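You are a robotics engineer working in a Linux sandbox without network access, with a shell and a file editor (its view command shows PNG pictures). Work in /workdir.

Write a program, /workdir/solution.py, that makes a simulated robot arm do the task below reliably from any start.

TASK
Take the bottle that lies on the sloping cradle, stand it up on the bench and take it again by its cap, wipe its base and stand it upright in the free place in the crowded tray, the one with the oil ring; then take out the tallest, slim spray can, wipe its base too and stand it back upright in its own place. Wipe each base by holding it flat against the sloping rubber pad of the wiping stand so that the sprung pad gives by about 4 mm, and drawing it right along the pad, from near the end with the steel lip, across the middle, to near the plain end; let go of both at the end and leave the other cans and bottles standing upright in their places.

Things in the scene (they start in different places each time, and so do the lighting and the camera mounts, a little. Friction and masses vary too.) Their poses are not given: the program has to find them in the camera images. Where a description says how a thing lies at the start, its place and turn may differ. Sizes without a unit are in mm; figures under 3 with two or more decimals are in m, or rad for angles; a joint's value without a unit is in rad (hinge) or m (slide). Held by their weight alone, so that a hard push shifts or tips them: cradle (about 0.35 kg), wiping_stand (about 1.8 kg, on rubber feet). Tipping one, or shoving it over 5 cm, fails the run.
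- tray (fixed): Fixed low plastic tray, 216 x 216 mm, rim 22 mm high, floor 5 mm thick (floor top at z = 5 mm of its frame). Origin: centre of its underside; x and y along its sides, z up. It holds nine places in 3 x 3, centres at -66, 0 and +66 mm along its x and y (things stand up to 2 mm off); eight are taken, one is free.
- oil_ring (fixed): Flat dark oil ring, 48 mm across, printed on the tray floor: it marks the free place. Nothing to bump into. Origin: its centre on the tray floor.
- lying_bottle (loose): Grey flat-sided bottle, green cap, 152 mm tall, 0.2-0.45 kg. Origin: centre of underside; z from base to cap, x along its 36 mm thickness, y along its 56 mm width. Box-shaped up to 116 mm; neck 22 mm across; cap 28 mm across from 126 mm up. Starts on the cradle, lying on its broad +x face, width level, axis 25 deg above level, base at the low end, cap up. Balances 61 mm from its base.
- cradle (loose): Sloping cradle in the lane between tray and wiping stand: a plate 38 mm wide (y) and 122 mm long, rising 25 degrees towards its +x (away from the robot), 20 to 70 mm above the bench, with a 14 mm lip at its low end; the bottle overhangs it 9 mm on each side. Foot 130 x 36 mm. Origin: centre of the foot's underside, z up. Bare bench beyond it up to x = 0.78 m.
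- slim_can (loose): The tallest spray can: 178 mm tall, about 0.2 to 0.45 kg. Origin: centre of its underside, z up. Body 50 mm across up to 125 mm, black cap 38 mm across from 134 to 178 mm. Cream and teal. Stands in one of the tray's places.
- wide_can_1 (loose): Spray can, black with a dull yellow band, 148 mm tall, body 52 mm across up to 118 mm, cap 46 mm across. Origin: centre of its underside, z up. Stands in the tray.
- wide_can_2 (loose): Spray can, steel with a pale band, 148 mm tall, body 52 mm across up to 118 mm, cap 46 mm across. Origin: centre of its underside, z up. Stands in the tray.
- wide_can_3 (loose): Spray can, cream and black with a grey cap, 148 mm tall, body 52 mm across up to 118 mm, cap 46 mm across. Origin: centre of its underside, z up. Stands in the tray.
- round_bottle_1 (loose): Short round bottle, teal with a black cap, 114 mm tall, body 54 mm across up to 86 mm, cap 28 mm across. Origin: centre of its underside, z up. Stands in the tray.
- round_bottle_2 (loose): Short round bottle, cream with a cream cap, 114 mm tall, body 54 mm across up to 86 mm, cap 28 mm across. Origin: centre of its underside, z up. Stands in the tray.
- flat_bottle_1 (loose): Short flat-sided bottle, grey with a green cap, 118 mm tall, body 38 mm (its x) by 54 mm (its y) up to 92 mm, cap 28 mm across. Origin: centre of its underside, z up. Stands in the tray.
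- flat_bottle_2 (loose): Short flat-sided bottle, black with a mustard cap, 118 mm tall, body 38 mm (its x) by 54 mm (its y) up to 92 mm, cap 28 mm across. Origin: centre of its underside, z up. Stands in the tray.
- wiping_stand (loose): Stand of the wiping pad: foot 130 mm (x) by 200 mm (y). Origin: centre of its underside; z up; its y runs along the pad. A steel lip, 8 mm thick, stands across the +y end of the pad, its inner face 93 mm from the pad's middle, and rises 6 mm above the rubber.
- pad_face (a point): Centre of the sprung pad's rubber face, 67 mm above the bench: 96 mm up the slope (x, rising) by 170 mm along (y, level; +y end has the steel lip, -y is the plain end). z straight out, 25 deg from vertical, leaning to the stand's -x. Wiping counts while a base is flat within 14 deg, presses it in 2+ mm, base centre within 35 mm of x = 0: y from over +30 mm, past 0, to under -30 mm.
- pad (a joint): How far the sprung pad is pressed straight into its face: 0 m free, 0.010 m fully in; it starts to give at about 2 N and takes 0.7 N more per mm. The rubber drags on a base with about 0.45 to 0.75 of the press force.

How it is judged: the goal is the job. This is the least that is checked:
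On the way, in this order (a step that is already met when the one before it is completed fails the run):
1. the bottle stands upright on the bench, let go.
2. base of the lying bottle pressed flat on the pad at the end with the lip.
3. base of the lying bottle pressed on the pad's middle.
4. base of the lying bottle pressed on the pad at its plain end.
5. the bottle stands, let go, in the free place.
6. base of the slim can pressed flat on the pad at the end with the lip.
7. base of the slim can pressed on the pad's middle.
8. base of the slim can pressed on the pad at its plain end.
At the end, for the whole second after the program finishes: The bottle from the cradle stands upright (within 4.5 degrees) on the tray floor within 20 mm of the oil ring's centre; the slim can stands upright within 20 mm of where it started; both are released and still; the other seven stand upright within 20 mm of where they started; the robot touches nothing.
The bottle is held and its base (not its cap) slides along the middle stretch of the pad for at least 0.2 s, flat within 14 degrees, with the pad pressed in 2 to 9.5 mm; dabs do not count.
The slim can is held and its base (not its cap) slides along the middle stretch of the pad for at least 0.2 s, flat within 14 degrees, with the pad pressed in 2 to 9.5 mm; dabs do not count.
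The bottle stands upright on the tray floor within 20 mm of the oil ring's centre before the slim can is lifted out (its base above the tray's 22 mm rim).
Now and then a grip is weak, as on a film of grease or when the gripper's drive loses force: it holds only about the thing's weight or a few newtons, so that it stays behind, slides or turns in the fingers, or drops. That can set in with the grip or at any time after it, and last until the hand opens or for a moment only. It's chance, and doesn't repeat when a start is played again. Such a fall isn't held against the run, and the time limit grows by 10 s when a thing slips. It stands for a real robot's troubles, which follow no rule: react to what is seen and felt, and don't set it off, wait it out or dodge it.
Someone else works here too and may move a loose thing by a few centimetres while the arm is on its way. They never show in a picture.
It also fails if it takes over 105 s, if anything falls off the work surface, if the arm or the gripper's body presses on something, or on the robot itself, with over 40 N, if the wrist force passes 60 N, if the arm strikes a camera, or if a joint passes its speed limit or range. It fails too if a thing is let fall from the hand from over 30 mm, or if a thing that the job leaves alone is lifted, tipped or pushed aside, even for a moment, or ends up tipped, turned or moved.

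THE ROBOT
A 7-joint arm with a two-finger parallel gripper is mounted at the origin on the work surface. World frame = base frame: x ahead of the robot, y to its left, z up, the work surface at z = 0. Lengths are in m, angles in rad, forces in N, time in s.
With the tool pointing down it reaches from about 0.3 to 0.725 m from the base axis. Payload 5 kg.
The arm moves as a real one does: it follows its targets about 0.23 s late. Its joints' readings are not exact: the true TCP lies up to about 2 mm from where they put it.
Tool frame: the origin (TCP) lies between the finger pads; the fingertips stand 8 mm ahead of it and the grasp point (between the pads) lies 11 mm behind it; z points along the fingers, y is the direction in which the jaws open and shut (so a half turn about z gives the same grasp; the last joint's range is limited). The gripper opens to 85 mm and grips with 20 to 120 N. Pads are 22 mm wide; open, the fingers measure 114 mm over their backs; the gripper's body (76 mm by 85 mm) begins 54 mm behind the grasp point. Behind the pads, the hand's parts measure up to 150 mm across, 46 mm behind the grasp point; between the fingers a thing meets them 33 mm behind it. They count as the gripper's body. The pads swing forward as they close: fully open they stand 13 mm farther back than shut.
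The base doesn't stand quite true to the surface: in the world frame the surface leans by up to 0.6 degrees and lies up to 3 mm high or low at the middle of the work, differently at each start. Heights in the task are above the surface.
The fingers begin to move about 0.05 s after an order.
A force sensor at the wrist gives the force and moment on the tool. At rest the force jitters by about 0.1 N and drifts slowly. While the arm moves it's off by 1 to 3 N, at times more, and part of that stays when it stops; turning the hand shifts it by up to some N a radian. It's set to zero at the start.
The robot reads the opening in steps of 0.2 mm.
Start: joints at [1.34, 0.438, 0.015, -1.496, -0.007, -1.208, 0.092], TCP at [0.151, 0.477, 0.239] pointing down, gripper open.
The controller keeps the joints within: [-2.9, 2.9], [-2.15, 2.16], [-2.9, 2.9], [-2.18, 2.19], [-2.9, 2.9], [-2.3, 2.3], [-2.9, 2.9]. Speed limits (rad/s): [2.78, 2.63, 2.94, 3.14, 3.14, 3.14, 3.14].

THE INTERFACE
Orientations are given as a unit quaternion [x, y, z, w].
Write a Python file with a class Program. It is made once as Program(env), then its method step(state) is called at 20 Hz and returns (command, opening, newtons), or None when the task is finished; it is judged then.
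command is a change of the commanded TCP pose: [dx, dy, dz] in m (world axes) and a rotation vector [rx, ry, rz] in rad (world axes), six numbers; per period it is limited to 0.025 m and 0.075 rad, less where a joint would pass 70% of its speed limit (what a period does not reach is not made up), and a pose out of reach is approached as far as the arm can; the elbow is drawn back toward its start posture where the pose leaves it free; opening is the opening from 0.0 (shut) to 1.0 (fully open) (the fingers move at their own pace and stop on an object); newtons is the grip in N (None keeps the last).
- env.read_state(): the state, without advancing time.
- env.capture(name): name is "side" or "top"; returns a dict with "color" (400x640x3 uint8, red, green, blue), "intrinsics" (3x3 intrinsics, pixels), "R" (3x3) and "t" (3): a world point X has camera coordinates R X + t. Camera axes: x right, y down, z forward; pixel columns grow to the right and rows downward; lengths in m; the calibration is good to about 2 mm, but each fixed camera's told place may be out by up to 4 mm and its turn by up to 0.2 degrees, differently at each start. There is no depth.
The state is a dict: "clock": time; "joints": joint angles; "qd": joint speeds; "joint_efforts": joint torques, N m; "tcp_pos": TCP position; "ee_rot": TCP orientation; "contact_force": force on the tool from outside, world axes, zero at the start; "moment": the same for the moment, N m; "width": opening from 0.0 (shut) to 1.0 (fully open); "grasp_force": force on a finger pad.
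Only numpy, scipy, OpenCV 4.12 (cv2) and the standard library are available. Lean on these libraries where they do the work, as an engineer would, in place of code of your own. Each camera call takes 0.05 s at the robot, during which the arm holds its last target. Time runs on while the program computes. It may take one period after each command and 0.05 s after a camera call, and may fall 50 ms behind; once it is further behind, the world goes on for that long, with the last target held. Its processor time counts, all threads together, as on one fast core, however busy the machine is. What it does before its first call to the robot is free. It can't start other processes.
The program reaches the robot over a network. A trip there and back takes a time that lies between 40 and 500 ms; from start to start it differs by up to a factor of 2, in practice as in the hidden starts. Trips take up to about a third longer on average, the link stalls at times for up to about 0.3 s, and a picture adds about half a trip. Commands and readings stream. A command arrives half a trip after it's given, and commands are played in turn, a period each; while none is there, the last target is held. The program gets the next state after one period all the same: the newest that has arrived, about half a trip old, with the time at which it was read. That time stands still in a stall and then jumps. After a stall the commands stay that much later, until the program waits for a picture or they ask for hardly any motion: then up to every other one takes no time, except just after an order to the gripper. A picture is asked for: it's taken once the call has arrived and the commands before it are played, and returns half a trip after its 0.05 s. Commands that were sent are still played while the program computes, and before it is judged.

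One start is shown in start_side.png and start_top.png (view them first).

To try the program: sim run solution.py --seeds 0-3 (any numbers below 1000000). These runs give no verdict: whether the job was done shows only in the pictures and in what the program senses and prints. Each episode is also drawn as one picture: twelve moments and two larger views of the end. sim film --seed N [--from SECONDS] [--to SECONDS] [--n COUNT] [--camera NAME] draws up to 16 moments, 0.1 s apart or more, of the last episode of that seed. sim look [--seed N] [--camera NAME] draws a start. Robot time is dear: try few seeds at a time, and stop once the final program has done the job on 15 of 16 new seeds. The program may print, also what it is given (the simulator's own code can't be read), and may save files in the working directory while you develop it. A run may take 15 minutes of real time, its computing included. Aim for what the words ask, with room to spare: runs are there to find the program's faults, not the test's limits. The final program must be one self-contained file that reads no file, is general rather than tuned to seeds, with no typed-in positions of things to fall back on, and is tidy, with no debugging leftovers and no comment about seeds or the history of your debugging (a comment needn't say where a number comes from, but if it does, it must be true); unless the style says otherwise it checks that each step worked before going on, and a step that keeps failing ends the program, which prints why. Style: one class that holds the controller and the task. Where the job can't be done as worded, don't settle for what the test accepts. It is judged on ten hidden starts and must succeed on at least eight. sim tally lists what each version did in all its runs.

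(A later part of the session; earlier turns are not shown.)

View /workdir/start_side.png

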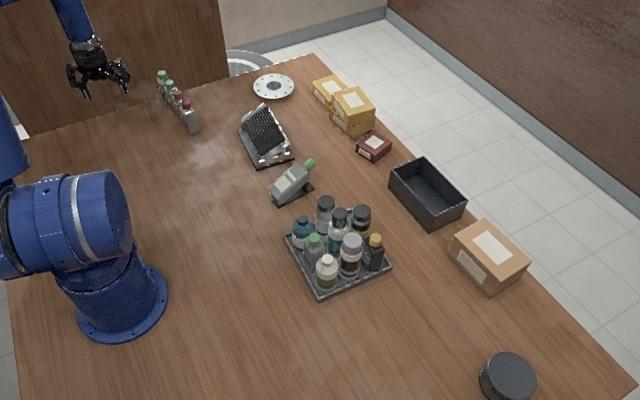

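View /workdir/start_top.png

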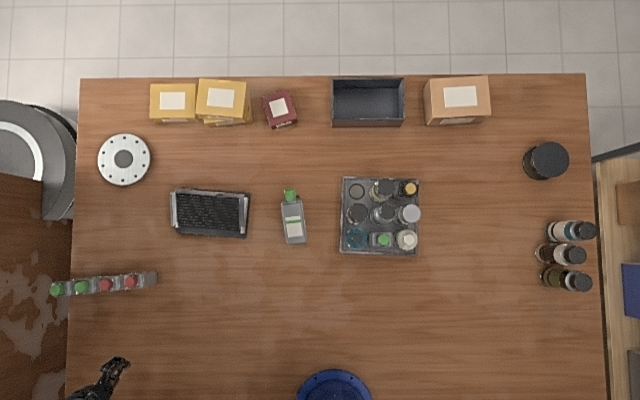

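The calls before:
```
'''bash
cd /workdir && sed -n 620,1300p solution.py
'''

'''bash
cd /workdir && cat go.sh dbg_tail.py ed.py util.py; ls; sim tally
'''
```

```text
                    yield from self.stand_up(item)
                yield from self.take_by_cap(item)
                if not item.wiped:
                    yield from self.wipe(item)
                yield from self.put_in_tray(item)
                return
            except RuntimeError as trouble:
                print(f'{self.state["clock"]:.1f} s, {item.name}: {trouble}')
        raise RuntimeError(f'the {item.name} failed {ATTEMPTS} times')

    def stand_up(self, item):
        """Take a lying item across its body and stand it on the bench."""
        for _ in range(4):
            grasp, width = self.plan_body_grasp(item)
            self.opening = min(width + 0.03, FULL_OPENING)
            yield from self.travel(grasp @ pose(-0.065 * Z))
            if not self.has_moved(item):
                break
        else:
            raise RuntimeError('it does not lie still')
        yield from self.take(item, grasp, width)
        yield from self.put_on_bench(item)

    def take_by_cap(self, item):
        for _ in range(3):
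            grasp, self.opening = self.plan_cap_grasp(item)
            yield from self.travel(within_reach(grasp @ pose(-(item.depth + 0.04) * Z), 0))
            if not self.has_moved(item):
                break
            yield from self.find(item)
            if tilt(item.pose) > LYING:
                raise RuntimeError('it has fallen over')
        else:
            raise RuntimeError('it does not stand still')
        item.pose = item.pose @ pose(rotvec=heading(item.pose[:3, :3].T @ grasp[:3, 0]) * Z)
        yield from self.take(item, grasp, item.cap)

    def take(self, item, grasp, width):
        """Close in on the grasp, grip, lift a little and check that the item came along."""
        yield from self.move([grasp], speed=0.09, guard=8, lean=True)
        yield from self.settle()
        empty = yield from self.mean_force()
        yield from self.set_fingers(0)
        self.grip_width = self.width
        if abs(self.width - width) > 0.006:
            raise RuntimeError(f'the fingers closed to {self.width / MM:.0f} mm, not {width / MM:.0f} mm')
        item.grip = inv(self.tool) @ item.pose
        item.grip[1, 3] -= apply(item.grip, inv(item.grip)[2, 3] * Z)[1]    # the jaws have centred it
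        yield from self.move([shifted(self.target, 0.012 * Z)], speed=0.08)
        yield from self.settle(0.003)
        weight = (empty - (yield from self.mean_force()))[2]
        self.note('weight', weight, self.width, self.state['grasp_force'])
        if weight < 1.0 or self.width < self.grip_width - 0.003:
            raise RuntimeError('it stayed behind in a weak grip')
        if self.state['grasp_force'] < GRIP / 2:
            raise RuntimeError('the grip is too weak to carry it')
        self.held, self.doubt, self.weak = item, 0.0, False

    def put_on_bench(self, item):
        for _ in range(3):
            spot = self.plan_spot(item)
            yield from self.travel(shifted(spot, 0.035 * Z) @ inv(item.grip))
            if not self.has_slipped(item, self.look_at(item)):
                break
        else:
            raise RuntimeError('it keeps shifting in the fingers')
        yield from self.set_down(item, spot, 0.01)

    def wipe(self, item):
        """Press the base on the pad near the lip and draw it to the plain end."""
        for _ in range(5):
            yield from self.travel(self.on_pad(item, LIP_END, 0.03), wary=True)
            if self.has_changed_at_stand(item):
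                continue
            pressed = yield from self.stroke(item)
            yield from self.move([shifted(self.target, 0.03 * (self.stand @ PAD)[:3, 2])], speed=0.15)
            yield from self.settle(0.004)
            item.wiped = not self.has_changed_at_stand(item) and pressed
            if item.wiped:
                return
        raise RuntimeError('the base would not stay pressed on the pad')

    def has_changed_at_stand(self, item):
        """Look whether the stand has been moved or the item has slipped, and take note if so."""
        views, before = self.look(apply(self.stand, PAD[:3, 3])), self.stand
        self.stand = self.track(views, STAND, before, 'wiping stand')
        if self.stand is not before:
            self.first_views = {name: masked(view, [(STAND, before), (STAND, self.stand)])
                                for name, view in self.first_views.items()}
        slipped = self.has_slipped(item, views)
        self.require_sound_grip(item)
        return slipped or self.stand is not before

    def stroke(self, item):
        """One wipe, from just above the pad; tells whether the pad stayed pressed in all the way."""
        _, along, normal = (self.stand @ PAD)[:3, :3].T
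        yield from self.move([self.on_pad(item, LIP_END, 0.006 + self.doubt)], speed=0.07, guard=10)
        yield from self.settle(0.002)
        free = yield from self.mean_force()

        def depth(force):
            return ((force - free) @ normal - PAD_PRELOAD) / PAD_RATE

        if not (yield from self.feel(-normal, free, PAD_PRELOAD + 0.2, 0.022 + self.doubt, 0.011)):
            return False
        for _ in range(3):
            yield from self.settle(0.001)
            pressed = depth((yield from self.mean_force()))
            short = PAD_DEPTH - pressed
            self.note('press', pressed)
            if not 0 < pressed < 0.01:
                return False
            start = shifted(self.target, normal * ((self.tool - self.target)[:3, 3] @ normal - short))
            yield from self.move([start])
            if abs(short) < 0.002:
                break
        # Pressing the pad in where it should still be free means that the item has slid out of the fingers.
        self.doubt = max((start - self.on_pad(item, LIP_END, -PAD_DEPTH))[:3, 3] @ normal - 0.002, 0)
        self.note('pad height', (start - self.on_pad(item, LIP_END, -PAD_DEPTH))[:3, 3] @ normal)
        ramp = np.linspace(0.1, 1, 6)
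        steps = np.r_[ramp, np.ones(50), ramp[::-1], np.zeros(7)]
        depths = [PAD_DEPTH] * 8
        for share in np.cumsum(steps) / steps.sum():
            # The joints' friction makes the tool stray from the line; half of that is steered out.
            stray = np.clip((self.tool - start)[:3, 3] @ normal, -0.003, 0.003)
            yield from self.command(shifted(start, share * (PLAIN_END - LIP_END) * along - 0.5 * stray * normal))
            depths.append(depth(self.force))
            if not 0.002 < np.mean(depths[-8:]) < 0.009:
                self.note('stroke', 'abort', np.mean(depths[-8:]))
                return False
        self.note('stroke', *np.percentile(np.convolve(depths, np.ones(8) / 8, 'valid'), [0, 50, 100]))
        return True

    def put_in_tray(self, item):
        for _ in range(3):
            spot = self.plan_tray_spot(item)
            tops = [apply(T, body.corners)[:, 2].max() for body, T in self.scene(item) if distance(T, spot) < 0.11]
            above = shifted(spot, (max(tops) + 0.018 - spot[2, 3]) * Z)
            yield from self.travel(within_reach(above @ inv(item.grip), item.grip[2, 3]), wary=True)
            if not self.has_slipped(item, self.look_at(item)):
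                break
            self.require_sound_grip(item)
        else:
            raise RuntimeError('it keeps shifting in the fingers')
        yield from self.set_down(item, spot, 0.006)
        if not self.is_home(item):
            raise RuntimeError('it does not stand in its place')

    def set_down(self, item, spot, creep):
        """Lower the held item on to the spot, creeping the last part; let go at the touch and see it stand."""
        yield from self.move([shifted(spot, (creep + self.doubt) * Z) @ inv(item.grip)], speed=0.12, guard=7, lean=True)
        yield from self.settle()
        roomy = self.room_for_hand(spot @ inv(item.grip), FULL_OPENING, item) > 0.012
        free = yield from self.mean_force()
        if not (yield from self.feel(-Z, free, 1.2, creep + self.doubt + 0.015, 0.0045)):
            raise RuntimeError('it touched nothing where it should have')
        self.note('touch', difference(spot, self.tool @ item.grip))
        item.pose, self.held = spot, None
        self.opening = min(self.grip_width + (0.03 if roomy else 0.012), FULL_OPENING)
        yield from self.command(shifted(self.target, (self.tool - self.target)[2, 3] * Z + MM * Z))
        yield from self.set_fingers(self.opening)
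        yield from self.move(self.way_out(self.target), speed=0.2, lean=True)
        yield from self.settle(0.003)
        if not self.is_seen(item):
            raise RuntimeError('it is not seen standing where it was put')

    @staticmethod
    def way_out(T):
        """Corners that take the open fingers off a standing item."""
        back = T @ pose(-0.015 * Z)
        return [back, within_reach(shifted(back, 0.06 * Z), 0)]

    def recover(self, item):
        """Get back to an empty hand and a known pose of the item."""
        yield from self.pause(0.4)
        yield from self.back_off()
        if self.held:
            base = self.tool @ item.grip
            if np.linalg.norm((base - item.home)[:2, 3]) < 0.008 and self.weak and base[2, 3] < 0.15:
                yield from self.set_down(item, self.plan_tray_spot(item), 0.006)
            else:
                yield from self.put_on_bench(item)
            return
        yield from self.set_fingers(max(self.width, self.grip_width) + 0.012)
        yield from self.move(self.way_out(self.target), speed=0.2, lean=True)
        yield from self.settle(0.003)
        if self.dropped or not self.is_seen(item):
            yield from self.find(item)

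    def is_over_tray(self):
        return np.abs(apply(inv(self.tray), self.tool[:3, 3])[:2]).max() < 0.11

    def is_home(self, item):
        return distance(item.pose, item.home) < 0.014 and tilt(item.pose) < np.radians(4)

    def require_sound_grip(self, item):
        """The item must hang straight and deep enough in the fingers to be wiped and put in the tray."""
        top = apply(item.grip, item.height * Z)
        if tilt(DOWN @ item.grip) > np.radians(7) or top[2] > 0.012 - item.depth or abs(top[0]) > 0.009:
            raise RuntimeError('it has shifted in the fingers')
        if self.weak and not self.is_over_tray():
            raise RuntimeError('the grip has weakened')

    # -------------------------------------------------------------- planning

    def scene(self, leave_out=None):
        """The (shape, pose) pairs of all that is on the bench, but for one item."""
        things = [(TRAY, self.tray), (STAND, self.stand), (CRADLE, self.cradle), *self.others]
        return things + [(item.body, item.pose) for item in (self.bottle, self.can)
                         if item is not leave_out and item is not self.held]

    def obstacles(self, leave_out=None):
        return self.scene(leave_out) + [(BEYOND_BARE_BENCH, np.eye(4))]

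    @staticmethod
    def hand(opening):
        return HANDS[int(np.clip(5 * np.ceil(opening / MM / 5 - 0.1), 25, 85))]

    def room_for_hand(self, T, opening, item):
        """Clearance between the hand at T and the bench and all on it but the item."""
        points = apply(T, np.vstack([self.hand(opening).points, ARM[2][1].points - LINKS[5]]))
        return min(clearance(points, self.obstacles(item)), apply(inv(self.bench), points)[:, 2].min() + 0.008)

    def plan_body_grasp(self, item):
        """A grasp across the lying item, slanted towards its base so that the hand ends high: pose, width."""
        options = []
        axis = item.pose[:3, 2]
        if len(item.sides) == 1:
            across = np.cross(Z, axis) / np.linalg.norm(np.cross(Z, axis))
            jaws, width, thickness = across, item.sides[0], item.sides[0]
        elif abs(item.pose[2, 1]) < abs(item.pose[2, 0]):
            jaws, (width, thickness) = item.pose[:3, 1], item.sides
        else:
            jaws, (thickness, width) = item.pose[:3, 0], item.sides
        up = np.cross(axis, jaws) * np.sign(np.cross(axis, jaws)[2])
        for slant, height, sign in itertools.product(np.radians([50, 60, 70, 80]), (0.075, 0.09, 0.06), (1, -1)):
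            z = -axis * np.cos(slant) - up * np.sin(slant)
            offset = max(thickness / 2 + 0.019 * np.cos(slant) - 0.030 * np.sin(slant), 0)
            T = pose(item.pose[:3, 3] + height * axis + offset * up + 0.011 * z)
            T[:3, :3] = np.c_[np.cross(sign * jaws, z), sign * jaws, z]
            if WRIST_NEAR - 0.01 < wrist_distance(T) < WRIST_FAR + 0.01:
                awkward = abs(height - 0.075) * 20 + slant + 0.05 * np.linalg.norm(difference(self.target, T)[3:])
                options.append((awkward + 0.3 * (T[:2, 1] @ np.cross(Z, T[:3, 3])[:2] > 0), T))
        options.sort(key=lambda option: option[0])
        opening = min(width + 0.03, FULL_OPENING)
        for margin in (0.008, 0.0):
            for _, T in options:
                hover = T @ pose(-0.065 * Z)
                if (min(self.room_for_hand(P, opening, item) for P in (T, hover)) > margin
                        and self.route(hover, then=[T])):
                    return T, width
        raise RuntimeError('there is no way to take it where it lies')

    def plan_cap_grasp(self, item):
        """A grasp along the standing item's axis with room for the fingers: pose, opening."""
        turns = np.radians(np.arange(0, 360, 15 if len(item.sides) == 1 else 180))
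        options = []
        for turn in turns:
            T = item.pose @ pose((item.height - item.depth) * Z, turn * Z) @ DOWN
            twist = abs(np.angle(np.exp(1j * (heading(T[:3, 0]) - heading(T[:3, 3]) / 2))))
            if twist < 1.65:
                room = min(self.room_for_hand(T, item.cap + 0.02, item), 0.012)
                options.append((room - 0.002 * twist, T))
        _, T = max(options, key=lambda option: option[0])
        return T, item.cap + (0.04 if self.room_for_hand(T, item.cap + 0.04, item) > 0.015 else 0.02)

    def plan_spot(self, item):
        """A free upright pose on the bench for the held item, where it can be seen and taken again."""
        now = self.target @ item.grip
        obstacles = self.obstacles(item)
        options = []
        for p in grid(0.34, 0.72, -0.36, 0.36, 0.02):
            reach = np.linalg.norm(p)
            if 0.38 < reach < 0.71:
                options.append((np.linalg.norm((p - now[:3, 3])[:2]) + 2 * max(reach - 0.67, 0), p))
        options.sort(key=lambda option: option[0])
        upright = turned(now, np.cross(now[:3, 2], Z) * tilt(now) / max(np.sin(tilt(now)), 1e-6))
        turns = np.radians([0, 20, -20, 45, -45, 70, -70, 100, -100, 135, -135, 180])
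        options = sorted(((cost + 0.25 * abs(turn), p, turn) for cost, p in options for turn in turns),
                         key=lambda option: option[0])
        taken, routes = {}, 0
        for _, p, turn in options:
            spot = self.bench @ pose(p, (heading(upright[:3, 0]) + turn) * Z)
            T = spot @ inv(item.grip)
< truncated lines 285-361 >
...          break
        return None

    # ------------------------------------------------------------ perception

    def look(self, point=None):
        """Pictures from both cameras; the top one is left out if the arm hides the point from it."""
        names = ['top', 'side']
        if point is not None and hidden(self.first_views['top'].eye, point[None], self.arm())[0]:
            names.remove('top')
        shots = {name: self.env.capture(name) for name in names}
        self.state = self.env.read_state()
        return [make_view(name, shot, self.corrections[name]) for name, shot in shots.items()]

    def look_at(self, item):
        T = self.tool @ item.grip if item is self.held else item.pose
        return self.look(apply(T, 0.8 * item.height * Z))

    def arm(self):
        """The (shape, pose) pairs of the robot, for what it hides from the cameras."""
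        _, _, frames = kinematics(self.state['joints'])
        return [(body, frames[joint]) for joint, body in ARM] + [(self.hand(self.width), self.tool)]

    def survey(self):
        """Find everything on the bench, and the errors of the cameras."""
        views = self.look()
        yaws = [pose(rotvec=a * Z) for a in np.radians(np.arange(-28, 29, 7))]
        area = grid(0.36, 0.72, -0.5, 0.5, 0.012)

        def locate(body, guess, scene, name):
            clear = [masked(view, scene) for view in views]
            guesses = rough_poses([masked(views[0], scene[:-1])], body, [T @ guess for T in yaws], area, 2)
            guesses = rough_poses(clear, body, guesses, grid(-0.012, 0.013, -0.012, 0.013, 0.004), 2)
            T, edge, colour = best_fit(clear, body, guesses, scene, ON_BENCH)
            self.note(name, edge, colour)
            if edge < 0.18:
                raise RuntimeError(f'the {name} is not to be seen')
            return T

        guess, = rough_poses(views[:1], TRAY_BLOCK, yaws, area, 1)
        tray, edge = refine(views[:1], TRAY, guess, [], ON_BENCH, widths=(3, 2, 1.2))
        if edge < 0.18:
            raise RuntimeError('the tray is not to be seen')
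        stand = locate(STAND, np.eye(4), [(TRAY, tray), (FULL_TRAY, tray)], 'wiping stand')
        bottle = locate(BOTTLE, ON_CRADLE, [(TRAY, tray), (STAND, stand), (FULL_TRAY, tray)], 'bottle')
        bodies = TRAY, STAND, BOTTLE
        corrections, _, fitted = adjust(views, bodies, (tray, stand, bottle), [(FULL_TRAY, tray)])
        places = tray_contents([corrected(v, C) for v, C in zip(views, corrections)], fitted[0])
        corrections, self.bench, fitted = adjust(views, (*bodies, RING, CAN, *OTHERS),
                                                 (tray, stand, bottle, *[tray @ P for P in places]), [])
        self.tray, self.stand, self.bottle.pose, self.bottle.home, self.can.pose = fitted[:5]
        self.others = list(zip(OTHERS, fitted[5:]))
        self.cradle = self.bottle.pose @ inv(ON_CRADLE)
        self.can.home = self.can.pose
        for view, correction in zip(views, corrections):
            self.corrections[view.name] = correction
            self.first_views[view.name] = masked(corrected(view, correction),
                                                 [(BOTTLE, self.bottle.pose), (CAN, self.can.pose)])

    def item_views(self, views):
        """The views for finding an item: the robot masked, and what has not changed explained away."""
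        return [masked(against(view, self.first_views[view.name]), self.arm()) for view in views]

    def track(self, views, body, T, name):
        """T itself if the body is still there, or else the pose to which it has been moved on the bench."""
        scene = [thing for thing in self.scene() if thing[0] is not body and thing[0] is not CRADLE] + self.arm()
        if self.held:
            scene.append((self.held.body, self.tool @ self.held.grip))
        views = [masked(view, scene) for view in views] if body is STAND else self.item_views(views)
        turns = [turned(T, a * Z) for a in np.radians(np.arange(-24, 25, 8))]
        guesses = rough_poses(views, body, turns, grid(-0.07, 0.071, -0.07, 0.071, 0.005), 2)
        same = best_fit(views, body, [T], scene, IN_PLACE)
        other = best_fit(views, body, [T, *guesses], scene, ON_BENCH)
        self.note('track', name, same[1:], other[1:], difference(T, same[0]), difference(T, other[0]))
        moved = is_better(other, same) and displacement(body, T, other[0]) > NOTICEABLE
        if (other if moved else same)[1] < 0.2:
            raise RuntimeError(f'the {name} is not where it was')
        return other[0] if moved else T

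    def has_moved(self, item):
        """Look at the item again, and update its pose if someone has moved it."""
        before = item.pose
        item.pose = self.track(self.look_at(item), item.body, before, item.name)
        if item is self.bottle and distance(before, self.cradle @ ON_CRADLE) < 0.005:
            self.cradle = item.pose @ inv(ON_CRADLE)
        return item.pose is not before

    def is_seen(self, item):
        """Whether the item is seen where it is thought to be; if so its pose is touched up."""
        T, edge, colour = best_fit(self.item_views(self.look_at(item)), item.body, [item.pose],
                                   self.scene(item) + self.arm(), (0.001, 0.001, *IN_PLACE[2:]))
        self.note('seen', edge, colour, difference(item.pose, T))
        if edge > 0.18:
            item.pose = T
        return edge > 0.18

    def has_slipped(self, item, views):
        """Whether the held item has slid along the pads or turned between them; if so, note how it sits now."""
        tool = self.tool
        scene, views = self.scene(item) + self.arm(), self.item_views(views)
        T, pads = tool @ item.grip, tool @ pose(-0.011 * Z)
        turns = [turned(T, a * tool[:3, 1], pads[:3, 3]) for a in np.radians(np.arange(-60, 61, 6))]
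        slides = np.mgrid[-0.008:0.009:0.004, 0:1, -0.012:0.025:0.004].reshape(3, -1).T @ tool[:3, :3].T
        freedom = (0.002, 0.0005, 0.002, 0.002, 0.03, 0.002)
        same = best_fit(views, item.body, [T], scene, IN_PLACE)
        other = best_fit(views, item.body, [T, *rough_poses(views, item.body, turns, slides, 2)], scene, freedom, pads)
        self.note('grip', same[1:], other[1:], difference(item.grip, inv(tool) @ same[0]), difference(item.grip, inv(tool) @ other[0]))
        slipped = is_better(other, same) and displacement(item.body, T, other[0]) > NOTICEABLE
        if slipped:
            item.grip = inv(tool) @ other[0]
        self.doubt = 0.006 if slipped else max(self.doubt, min((T - other[0])[:3, 3] @ T[:3, 2], 0.012))
        return slipped

    def find(self, item):
        """With the arm out of the way, look all over the bench for the item and see that it is at rest."""
        yield from self.travel(ASIDE)
        fit = self.search(item)
        for _ in range(4):
            again = best_fit(self.item_views(self.look()), item.body, [fit[0]], self.scene(item) + self.arm(), ANY_WAY)
            self.note('find', fit[1:], fit[0], again[1:], difference(fit[0], again[0]))
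            if again[1] > 0.2 and not is_better(fit, again) and displacement(item.body, fit[0], again[0]) < 0.005:
                break
            fit = self.search(item)
        else:
            raise RuntimeError('it is not to be seen at rest anywhere')
        T = again[0]
        if tilt(T) < np.radians(8):
            ground = self.tray @ PLACES[4] if np.abs(apply(inv(self.tray), T[:3, 3])[:2]).max() < 0.1 else self.bench
            local = inv(ground) @ T
            T = ground @ pose(apply(local, item.height / 2 * Z) * (1, 1, 0), heading(local[:3, 0]) * Z)
        item.pose, self.dropped = T, False

    def search(self, item):
        """The best fit of the item, standing, lying or propped, wherever the pictures have changed."""
        views, scene = self.item_views(self.look()), self.scene(item) + self.arm()
        area = grid(0.1, 0.85, -0.6, 0.6, 0.008)
        area = area[np.argsort(-colour_scores(views[:1], PATCH, np.eye(4), area))[:500]]
        sides = [pose(rotvec=np.pi / 2 * Y) @ pose(-item.height / 2 * Z, turn * Z)
                 for turn in (0, np.pi / 2)[:len(item.sides)]]

        def resting(T):
            return shifted(T, -apply(T, item.body.corners)[:, 2].min() * Z)

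        flat = [resting(pose(rotvec=a * Z) @ T) for a in np.radians(np.arange(0, 360, 15)) for T in sides]
        standing = [pose(rotvec=a * Z) for a in np.radians(np.arange(0, 180, 30))]
        guesses = rough_poses(views, item.body, flat, area, 3) + rough_poses(views, item.body, standing, area, 2)
        near = np.mgrid[-0.018:0.019:0.006, -0.018:0.019:0.006, 0:0.061:0.01].reshape(3, -1).T
        for T in guesses[:3]:
            middle, level = apply(T, item.height / 2 * Z), np.cross(T[:3, 2], Z)
            propped = [resting(turned(turned(T, pitch * level, middle), yaw * Z, middle))
                       for pitch in np.radians(np.arange(-40, 41, 10)) for yaw in np.radians([-7, 0, 7])]
            guesses += rough_poses(views, item.body, propped, near, 2)
        return best_fit(views, item.body, [*guesses, item.pose, item.home], scene, ANY_WAY)

    def note(self, *a):
        pass

    # ------------------------------------------------------------ controller

    @property
    def tool(self):
        return pose(self.state['tcp_pos'], Rotation.from_quat(self.state['ee_rot']).as_rotvec())

    @property
    def width(self):
        return self.state['width'] * FULL_OPENING

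    @property
    def force(self):
        return np.asarray(self.state['contact_force'])

    def command(self, T):
        """Spend one period sending the tool to T, then check the hold on the item."""
        change, self.target = difference(self.target, T), T
        yield change, self.opening / FULL_OPENING, GRIP
        if self.held and self.width < self.grip_width - 0.005:
            self.held, self.dropped = None, True
            raise RuntimeError('it slipped out of the fingers')
        if self.held and self.state['grasp_force'] < GRIP / 2:
            self.weak, self.doubt = True, 0.02

    def pause(self, seconds):
        for _ in range(round(seconds / DT)):
            yield from self.command(self.target)

    def mean_force(self):
        readings = []
        for _ in range(4):
            yield from self.command(self.target)
            readings.append(self.force)
        return np.mean(readings, axis=0)

    def settle(self, tolerance=0.0015):
        """Wait for the arm to catch up with its target, and make up for motion the controller dropped."""
        for _ in range(3):
            start = self.state['clock']
            while self.state['clock'] < start + 1.2:
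                last, then = self.tool, self.state['clock']
                yield from self.command(self.target)
                error = difference(self.tool, self.target)
                off = max(np.linalg.norm(error[:3]), 0.15 * np.linalg.norm(error[3:]))
                slow = distance(last, self.tool) < 5 * tolerance * (self.state['clock'] - then)
                if off < tolerance and slow and self.state['clock'] > start + 0.15:
                    return
            if off < 0.003:
                return
            self.note('resync', error)
            goal, self.target = self.target, self.tool
            yield from self.move([goal], speed=0.05, guard=10)
        raise RuntimeError('the arm does not reach its target')

    def move(self, corners, speed=0.35, guard=25, lean=False, wary=False):
        """Stream a smooth motion through the corners.

        It stops if the force grows by more than guard and, if wary, rather than carry on with a weakened grip.
        """
        path = [self.target, *self.dense(self.target, corners, lean)]
        joints = follow(self.state['joints'], path[1:], self.rest)
        if joints is None:
            raise RuntimeError('the arm cannot make the move')
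        steps = np.array([difference(A, B) for A, B in zip(path, path[1:])])
        spans = np.max([np.linalg.norm(steps[:, :3], axis=1) / speed, np.linalg.norm(steps[:, 3:], axis=1) / 1.1,
                        np.abs(np.diff(joints, axis=0) / JOINT_SPEED).max(1) / 0.5], axis=0)
        times = np.r_[0, np.cumsum(spans + 1e-6)]
        ramp = 5 if speed > 0.2 and times[-1] > 0.3 else 3
        ticks = np.clip(np.arange(-ramp + 1, times[-1] / DT + ramp) * DT, 0, times[-1])
        path = np.array(path)
        places = np.array([np.interp(ticks, times, path[:, k, 3]) for k in range(3)]).T
        turns = Slerp(times, Rotation.from_matrix(path[:, :3, :3]))(ticks).as_matrix()
        window = np.hanning(2 * ramp + 1)
        places, turns = (convolve1d(a, window / window.sum(), axis=0, mode='nearest') for a in (places, turns))
        before = self.force
        for place, turn in zip(places, Rotation.from_matrix(turns).as_rotvec()):
            yield from self.command(pose(place, turn))
            if np.linalg.norm(self.force - before) > guard and self.force @ self.force > before @ before:
                yield from self.back_off()
                raise RuntimeError('the hand met something on its way')
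            if wary and self.weak and not self.is_over_tray():
                raise RuntimeError('the grip has weakened')

    def back_off(self):
        """Take back the part of the motion that the arm has not yet made."""
        for T in between(self.target, self.tool, 0.02, 0.06):
            yield from self.command(T)

    def travel(self, goal, wary=False):
        corners = self.route(goal)
        if corners is None:
            raise RuntimeError('there is no clear way for the arm')
        yield from self.move(corners, lean=True, wary=wary)
        yield from self.settle(0.003)

    def feel(self, direction, free, newtons, reach, speed):
        """Creep along direction until pushed back by newtons more than the free reading; False if never."""
        start = self.target
        for _ in range(round(3 * reach / speed / DT)):
            if (free - self.force) @ direction > newtons:
                return True
            if distance(start, self.target) > reach:
                break
            lead = (self.target - self.tool)[:3, 3] @ direction
            yield from self.command(shifted(self.target, direction * speed * DT * (lead < 0.45 * speed + 0.0004)))
        return False

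    def set_fingers(self, opening):
        """Order an opening and wait until the fingers have reached it or stopped on something."""
        self.opening = min(opening, FULL_OPENING)
        widths, start = [], self.state['clock']
        while self.state['clock'] < start + 2:
            yield from self.command(self.target)
            widths.append(self.width)
            still = len(widths) > 3 and np.ptp(widths[-3:]) < 0.0005 and abs(widths[-1] - widths[0]) > 0.002
            if abs(self.width - self.opening) < 0.0015 or (opening == 0 and still and self.state['grasp_force'] > 0):
                return
```

```text
cat solution.py dbg_tail.py $2 > dbg.py; sim run dbg.py --seeds $1 > out.txt; cat out.txt >> all.txt; grep -vE "^ +[0-9.]+ (track|grip|weight) |drawn|^ +0\.. |printed" out.txt | cut -c1-220


import pickle as _pk, os as _os, time as _tm, traceback as _tb
_P=Program
class Program(_P):
    def __init__(s,env):
        s.n=0;_os.makedirs('logs',exist_ok=True);s.fn='logs/r%d.pkl'%(int(_tm.time()*1000)%10**8);s.f=open(s.fn,'wb');print('LOG',s.fn)
        class Env:
            def capture(_,n):
                r=env.capture(n); s.put('shot',(n,r,s.state,s.n,s.snap())); return r
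            def read_state(_): return env.read_state()
        super().__init__(Env())
    def snap(s):
        return dict(corr=dict(s.corrections),tray=s.tray,stand=s.stand,cradle=s.cradle,bench=s.bench,others=[T for _,T in s.others],held=s.held and s.held.name,
          items=[{k:v for k,v in vars(i).items() if k!='body'} for i in (s.bottle,s.can)])
    def note(s,*a):
        def f(x):
            if isinstance(x,str): return x
            x=np.asarray(x,float)
            if x.shape==(6,): return '[%.1f %.1f %.1f mm %.1f %.1f %.1f d]'%(*x[:3]*1e3,*np.degrees(x[3:]))
            if x.shape==(4,4): return 'p%s z%s'%(x[:3,3].round(3),x[:3,2].round(2))
            return str(x.round(4 if abs(x).max()<.1 else 2))
        print('%.1f'%s.state['clock'],*map(f,a)); s.put('note',(s.n,a))
    def step(s,st):
        try: c=super().step(st)
        except Exception: print(_tb.format_exc()); c=None
        g=s.commands;names=[]
        while g is not None and hasattr(g,'gi_code'): names.append(g.gi_code.co_name); g=g.gi_yieldfrom
        s.put('log',(st,c,s.target,'/'.join(names[2:-1])));s.n+=1
        return c
    def put(s,k,v): _pk.dump((k,v),s.f);s.f.flush()
import re
class Ed:
    def __init__(s): s.s=open('solution.py').read()
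    def r(s,a,b):
        assert s.s.count(a)==1,(s.s.count(a),a); s.s=s.s.replace(a,b)
    def fn(s,name,new):
        m=re.search(r'^( *)def %s\(.*?\n(?=\n*(?:\1(?:def |@|# --)|class |# --|[A-Z_]+ = )|\Z)'%name,s.s,re.S|re.M)
        assert m,name
        s.s=s.s[:m.start()]+(new.strip('\n')+'\n' if new else '')+s.s[m.end()+(0 if new else 1):]
    def w(s): open('solution.py','w').write(s.s)
import numpy as np, pickle, glob, cv2
def load():
    fs=sorted(glob.glob('data/d*.pkl'),key=lambda f:int(f.split('/d')[1].split('_')[0]))
    return [pickle.load(open(f,'rb')) for f in fs]
def proj(c,X):
    p=(np.asarray(X)@c['R'].T+c['t'])@c['intrinsics'].T
    return p[...,:2]/p[...,2:]
def save(n,im): cv2.imwrite(n,im[...,::-1])
def rd(fn):
    o={'log':[],'shot':[],'note':[]};f=open(fn if '/' in fn else 'logs/r%s.pkl'%fn,'rb')
    while True:
        try:k,v=pickle.load(f)
        except Exception: return o
        o[k].append(v)
def restore(L,i):
    "program as at look i, with its two shots"
    import solution as S
    ks=[k for k,x in enumerate(L['shot']) if x[0]=='side'];b=L['shot'][ks[i]];a=L['shot'][ks[i]-1];a=a if a[0]=='top' else b;sn=a[4]
    st=L['log'][min(a[3]+1,len(L['log'])-1)][0]
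    class Env:
        def capture(s,n): return a[1] if n=='top' else b[1]
        def read_state(s): return st
    p=S.Program(Env());p.state=st;p.rest=L['log'][0][0]['joints'];p.target=p.tool
    if i:
        p.corrections=sn['corr'];p.tray=sn['tray'];p.stand=sn['stand'];p.cradle=sn['cradle'];p.bench=sn['bench'];p.others=list(zip(S.OTHERS,sn['others']))
        for it,d in zip((p.bottle,p.can),sn['items']):
            for k in ('pose','home','grip','wiped'): setattr(it,k,d[k])
            if sn['held']==it.name: p.held=it;p.grip_width=p.width
        sn0=L['shot'][2][4]
        if not isinstance(p.corrections,dict): p.corrections=dict(zip(('top','side'),p.corrections))
        mv=[(S.STAND,sn0['stand']),(S.STAND,p.stand)] if abs(sn0['stand']-p.stand).max()>1e-4 else []
        for n,r,*_ in L['shot'][:2]: p.first_views[n]=S.masked(S.make_view(n,r,p.corrections[n]),[(S.BOTTLE,sn0['items'][0]['pose']),(S.CAN,sn0['items'][1]['pose'])]+mv)
        p.names=['top','side'] if a is not b else ['side']
        p.views=[S.make_view(n,x[1],p.corrections[n]) for n,x in (('top',a),('side',b)) if n in p.names]
        p.cols=[x[1]['color'] for n,x in (('top',a),('side',b)) if n in p.names];p.where=L['log'][a[3]-1][3]
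    return p,a[1]['color'],b[1]['color']
def crop(v,col,things,scene,f=4,n=120,draw=True):
    import solution as S
    b,T=things[0];c=S.project(v,S.apply(T,(b.low+b.high)/2)).round().astype(int);o=c-n//2
    im=cv2.resize(cv2.getRectSubPix(col,(n+1,n+1),tuple(c.astype(float)))[:n,:n],None,fx=f,fy=f,interpolation=cv2.INTER_CUBIC)
    for (b,T),k in zip(things,[(255,0,255),(255,255,0),(0,255,255)]):
        p,_=S.visible_edges(v,b,T,scene)
        for q in (S.project(v,S.apply(T,p))-o+.5)*f-.5: cv2.circle(im,tuple(np.round(q).astype(int)),1,k,-1)
    return im
def trace(L,t0,t1,k=1):
    import solution as S
    from scipy.spatial.transform import Rotation as R
    np.set_printoptions(precision=1,suppress=True,linewidth=200,floatmode='fixed')
    for st,c,T,n in L['log'][::k]:
        if t0<=st['clock']<=t1: print('%.2f'%st['clock'],st['tcp_pos']*1e3,(T[:3,3]-st['tcp_pos'])*1e3,'F',st['contact_force'],'M',st['moment']*100,'w%.1f g%.0f qd%.2f'%(st['width']*85,st['grasp_force'],abs(st['qd']).max()),n)
def times(L,depth=9):
    import itertools
    l=L['log'];o=[]
    for n,g in itertools.groupby(range(len(l)-1),key=lambda i:l[i][3]):
        g=list(g);o.append((n,l[g[-1]+1][0]['clock']-l[g[0]][0]['clock'],len(g)*.05))
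    for n,t,k in o: print('%-60s %.2f %.2f'%(n,t,k))
def strokes(L):
    import solution as S
    np.set_printoptions(precision=1,suppress=True,linewidth=250,floatmode='fixed')
    l=L['log']
    for n,a in L['note']:
        if a[0]!='stroke': continue
        sn=[s[4] for s in L['shot'] if s[3]<=n][-1];P=sn['stand']@S.PAD;N=P[:3,2]
        i=n-1
        while 'mean_force' not in l[i][3]: i-=1
        j=i
        while 'feel' not in l[j][3]: j-=1
        while 'feel' in l[j][3]: j-=1
        free=np.mean([l[k][0]['contact_force'] for k in range(j-3,j+2)],0)
        ks=range(i,n,2);d0=((np.mean([l[k][0]['contact_force'] for k in range(i-3,i+2)],0)-free)@N-2)/.7
        print('y  ',np.array([(l[k][0]['tcp_pos']-l[i][0]['tcp_pos'])@P[:3,1]*1e3+52 for k in ks]).round().astype(int))
        print('pos',np.array([d0-(l[k][0]['tcp_pos']-l[i][0]['tcp_pos'])@N*1e3 for k in ks]))
        print('frc',np.array([((l[k][0]['contact_force']-free)@N-2)/.7 for k in ks]))
all.txt
data
dbg.py
dbg_tail.py
ed.py
go.sh
k2.py
kin.pkl
kin.py
logs
out.txt
pics
probe.py
probe2.py
res.pkl
show.py
solution.py
start_side.png
start_top.png
t1.py
t2.py
t3.py
t4.py
t5.py
t6.py
t7.py
t8.py
t9.py
util.py
vis.py
version 1, probe.py: 2 runs, on seeds 0-1; peak wrist force 0 N, highest fall 0 mm, largest shift of a thing to be left alone 0 mm
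version 2, probe.py: 38 runs, on seeds 2-39; peak wrist force 0 N, highest fall 0 mm, largest shift of a thing to be left alone 0 mm
version 3, probe2.py: 1 runs, on seeds 0; peak wrist force 1 N, highest fall 0 mm, largest shift of a thing to be left alone 0 mm
version 4, dbg.py: 2 runs, on seeds 0-1; peak wrist force 69 N, highest fall 0 mm, largest shift of a thing to be left alone 0 mm
version 5, dbg.py: 2 runs, on seeds 2-3; peak wrist force 60 N, highest fall 0 mm, largest shift of a thing to be left alone 0 mm
version 6, dbg.py: 2 runs, on seeds 2-3; peak wrist force 37 N, highest fall 2 mm, largest shift of a thing to be left alone 560 mm
version 7, dbg.py: 4 runs, on seeds 4-7; peak wrist force 65 N, highest fall 0 mm, largest shift of a thing to be left alone 3 mm
version 8, dbg.py: 4 runs, on seeds 7-10; peak wrist force 44 N, highest fall 0 mm, largest shift of a thing to be left alone 5 mm
The program as it stands hasn't run.
```

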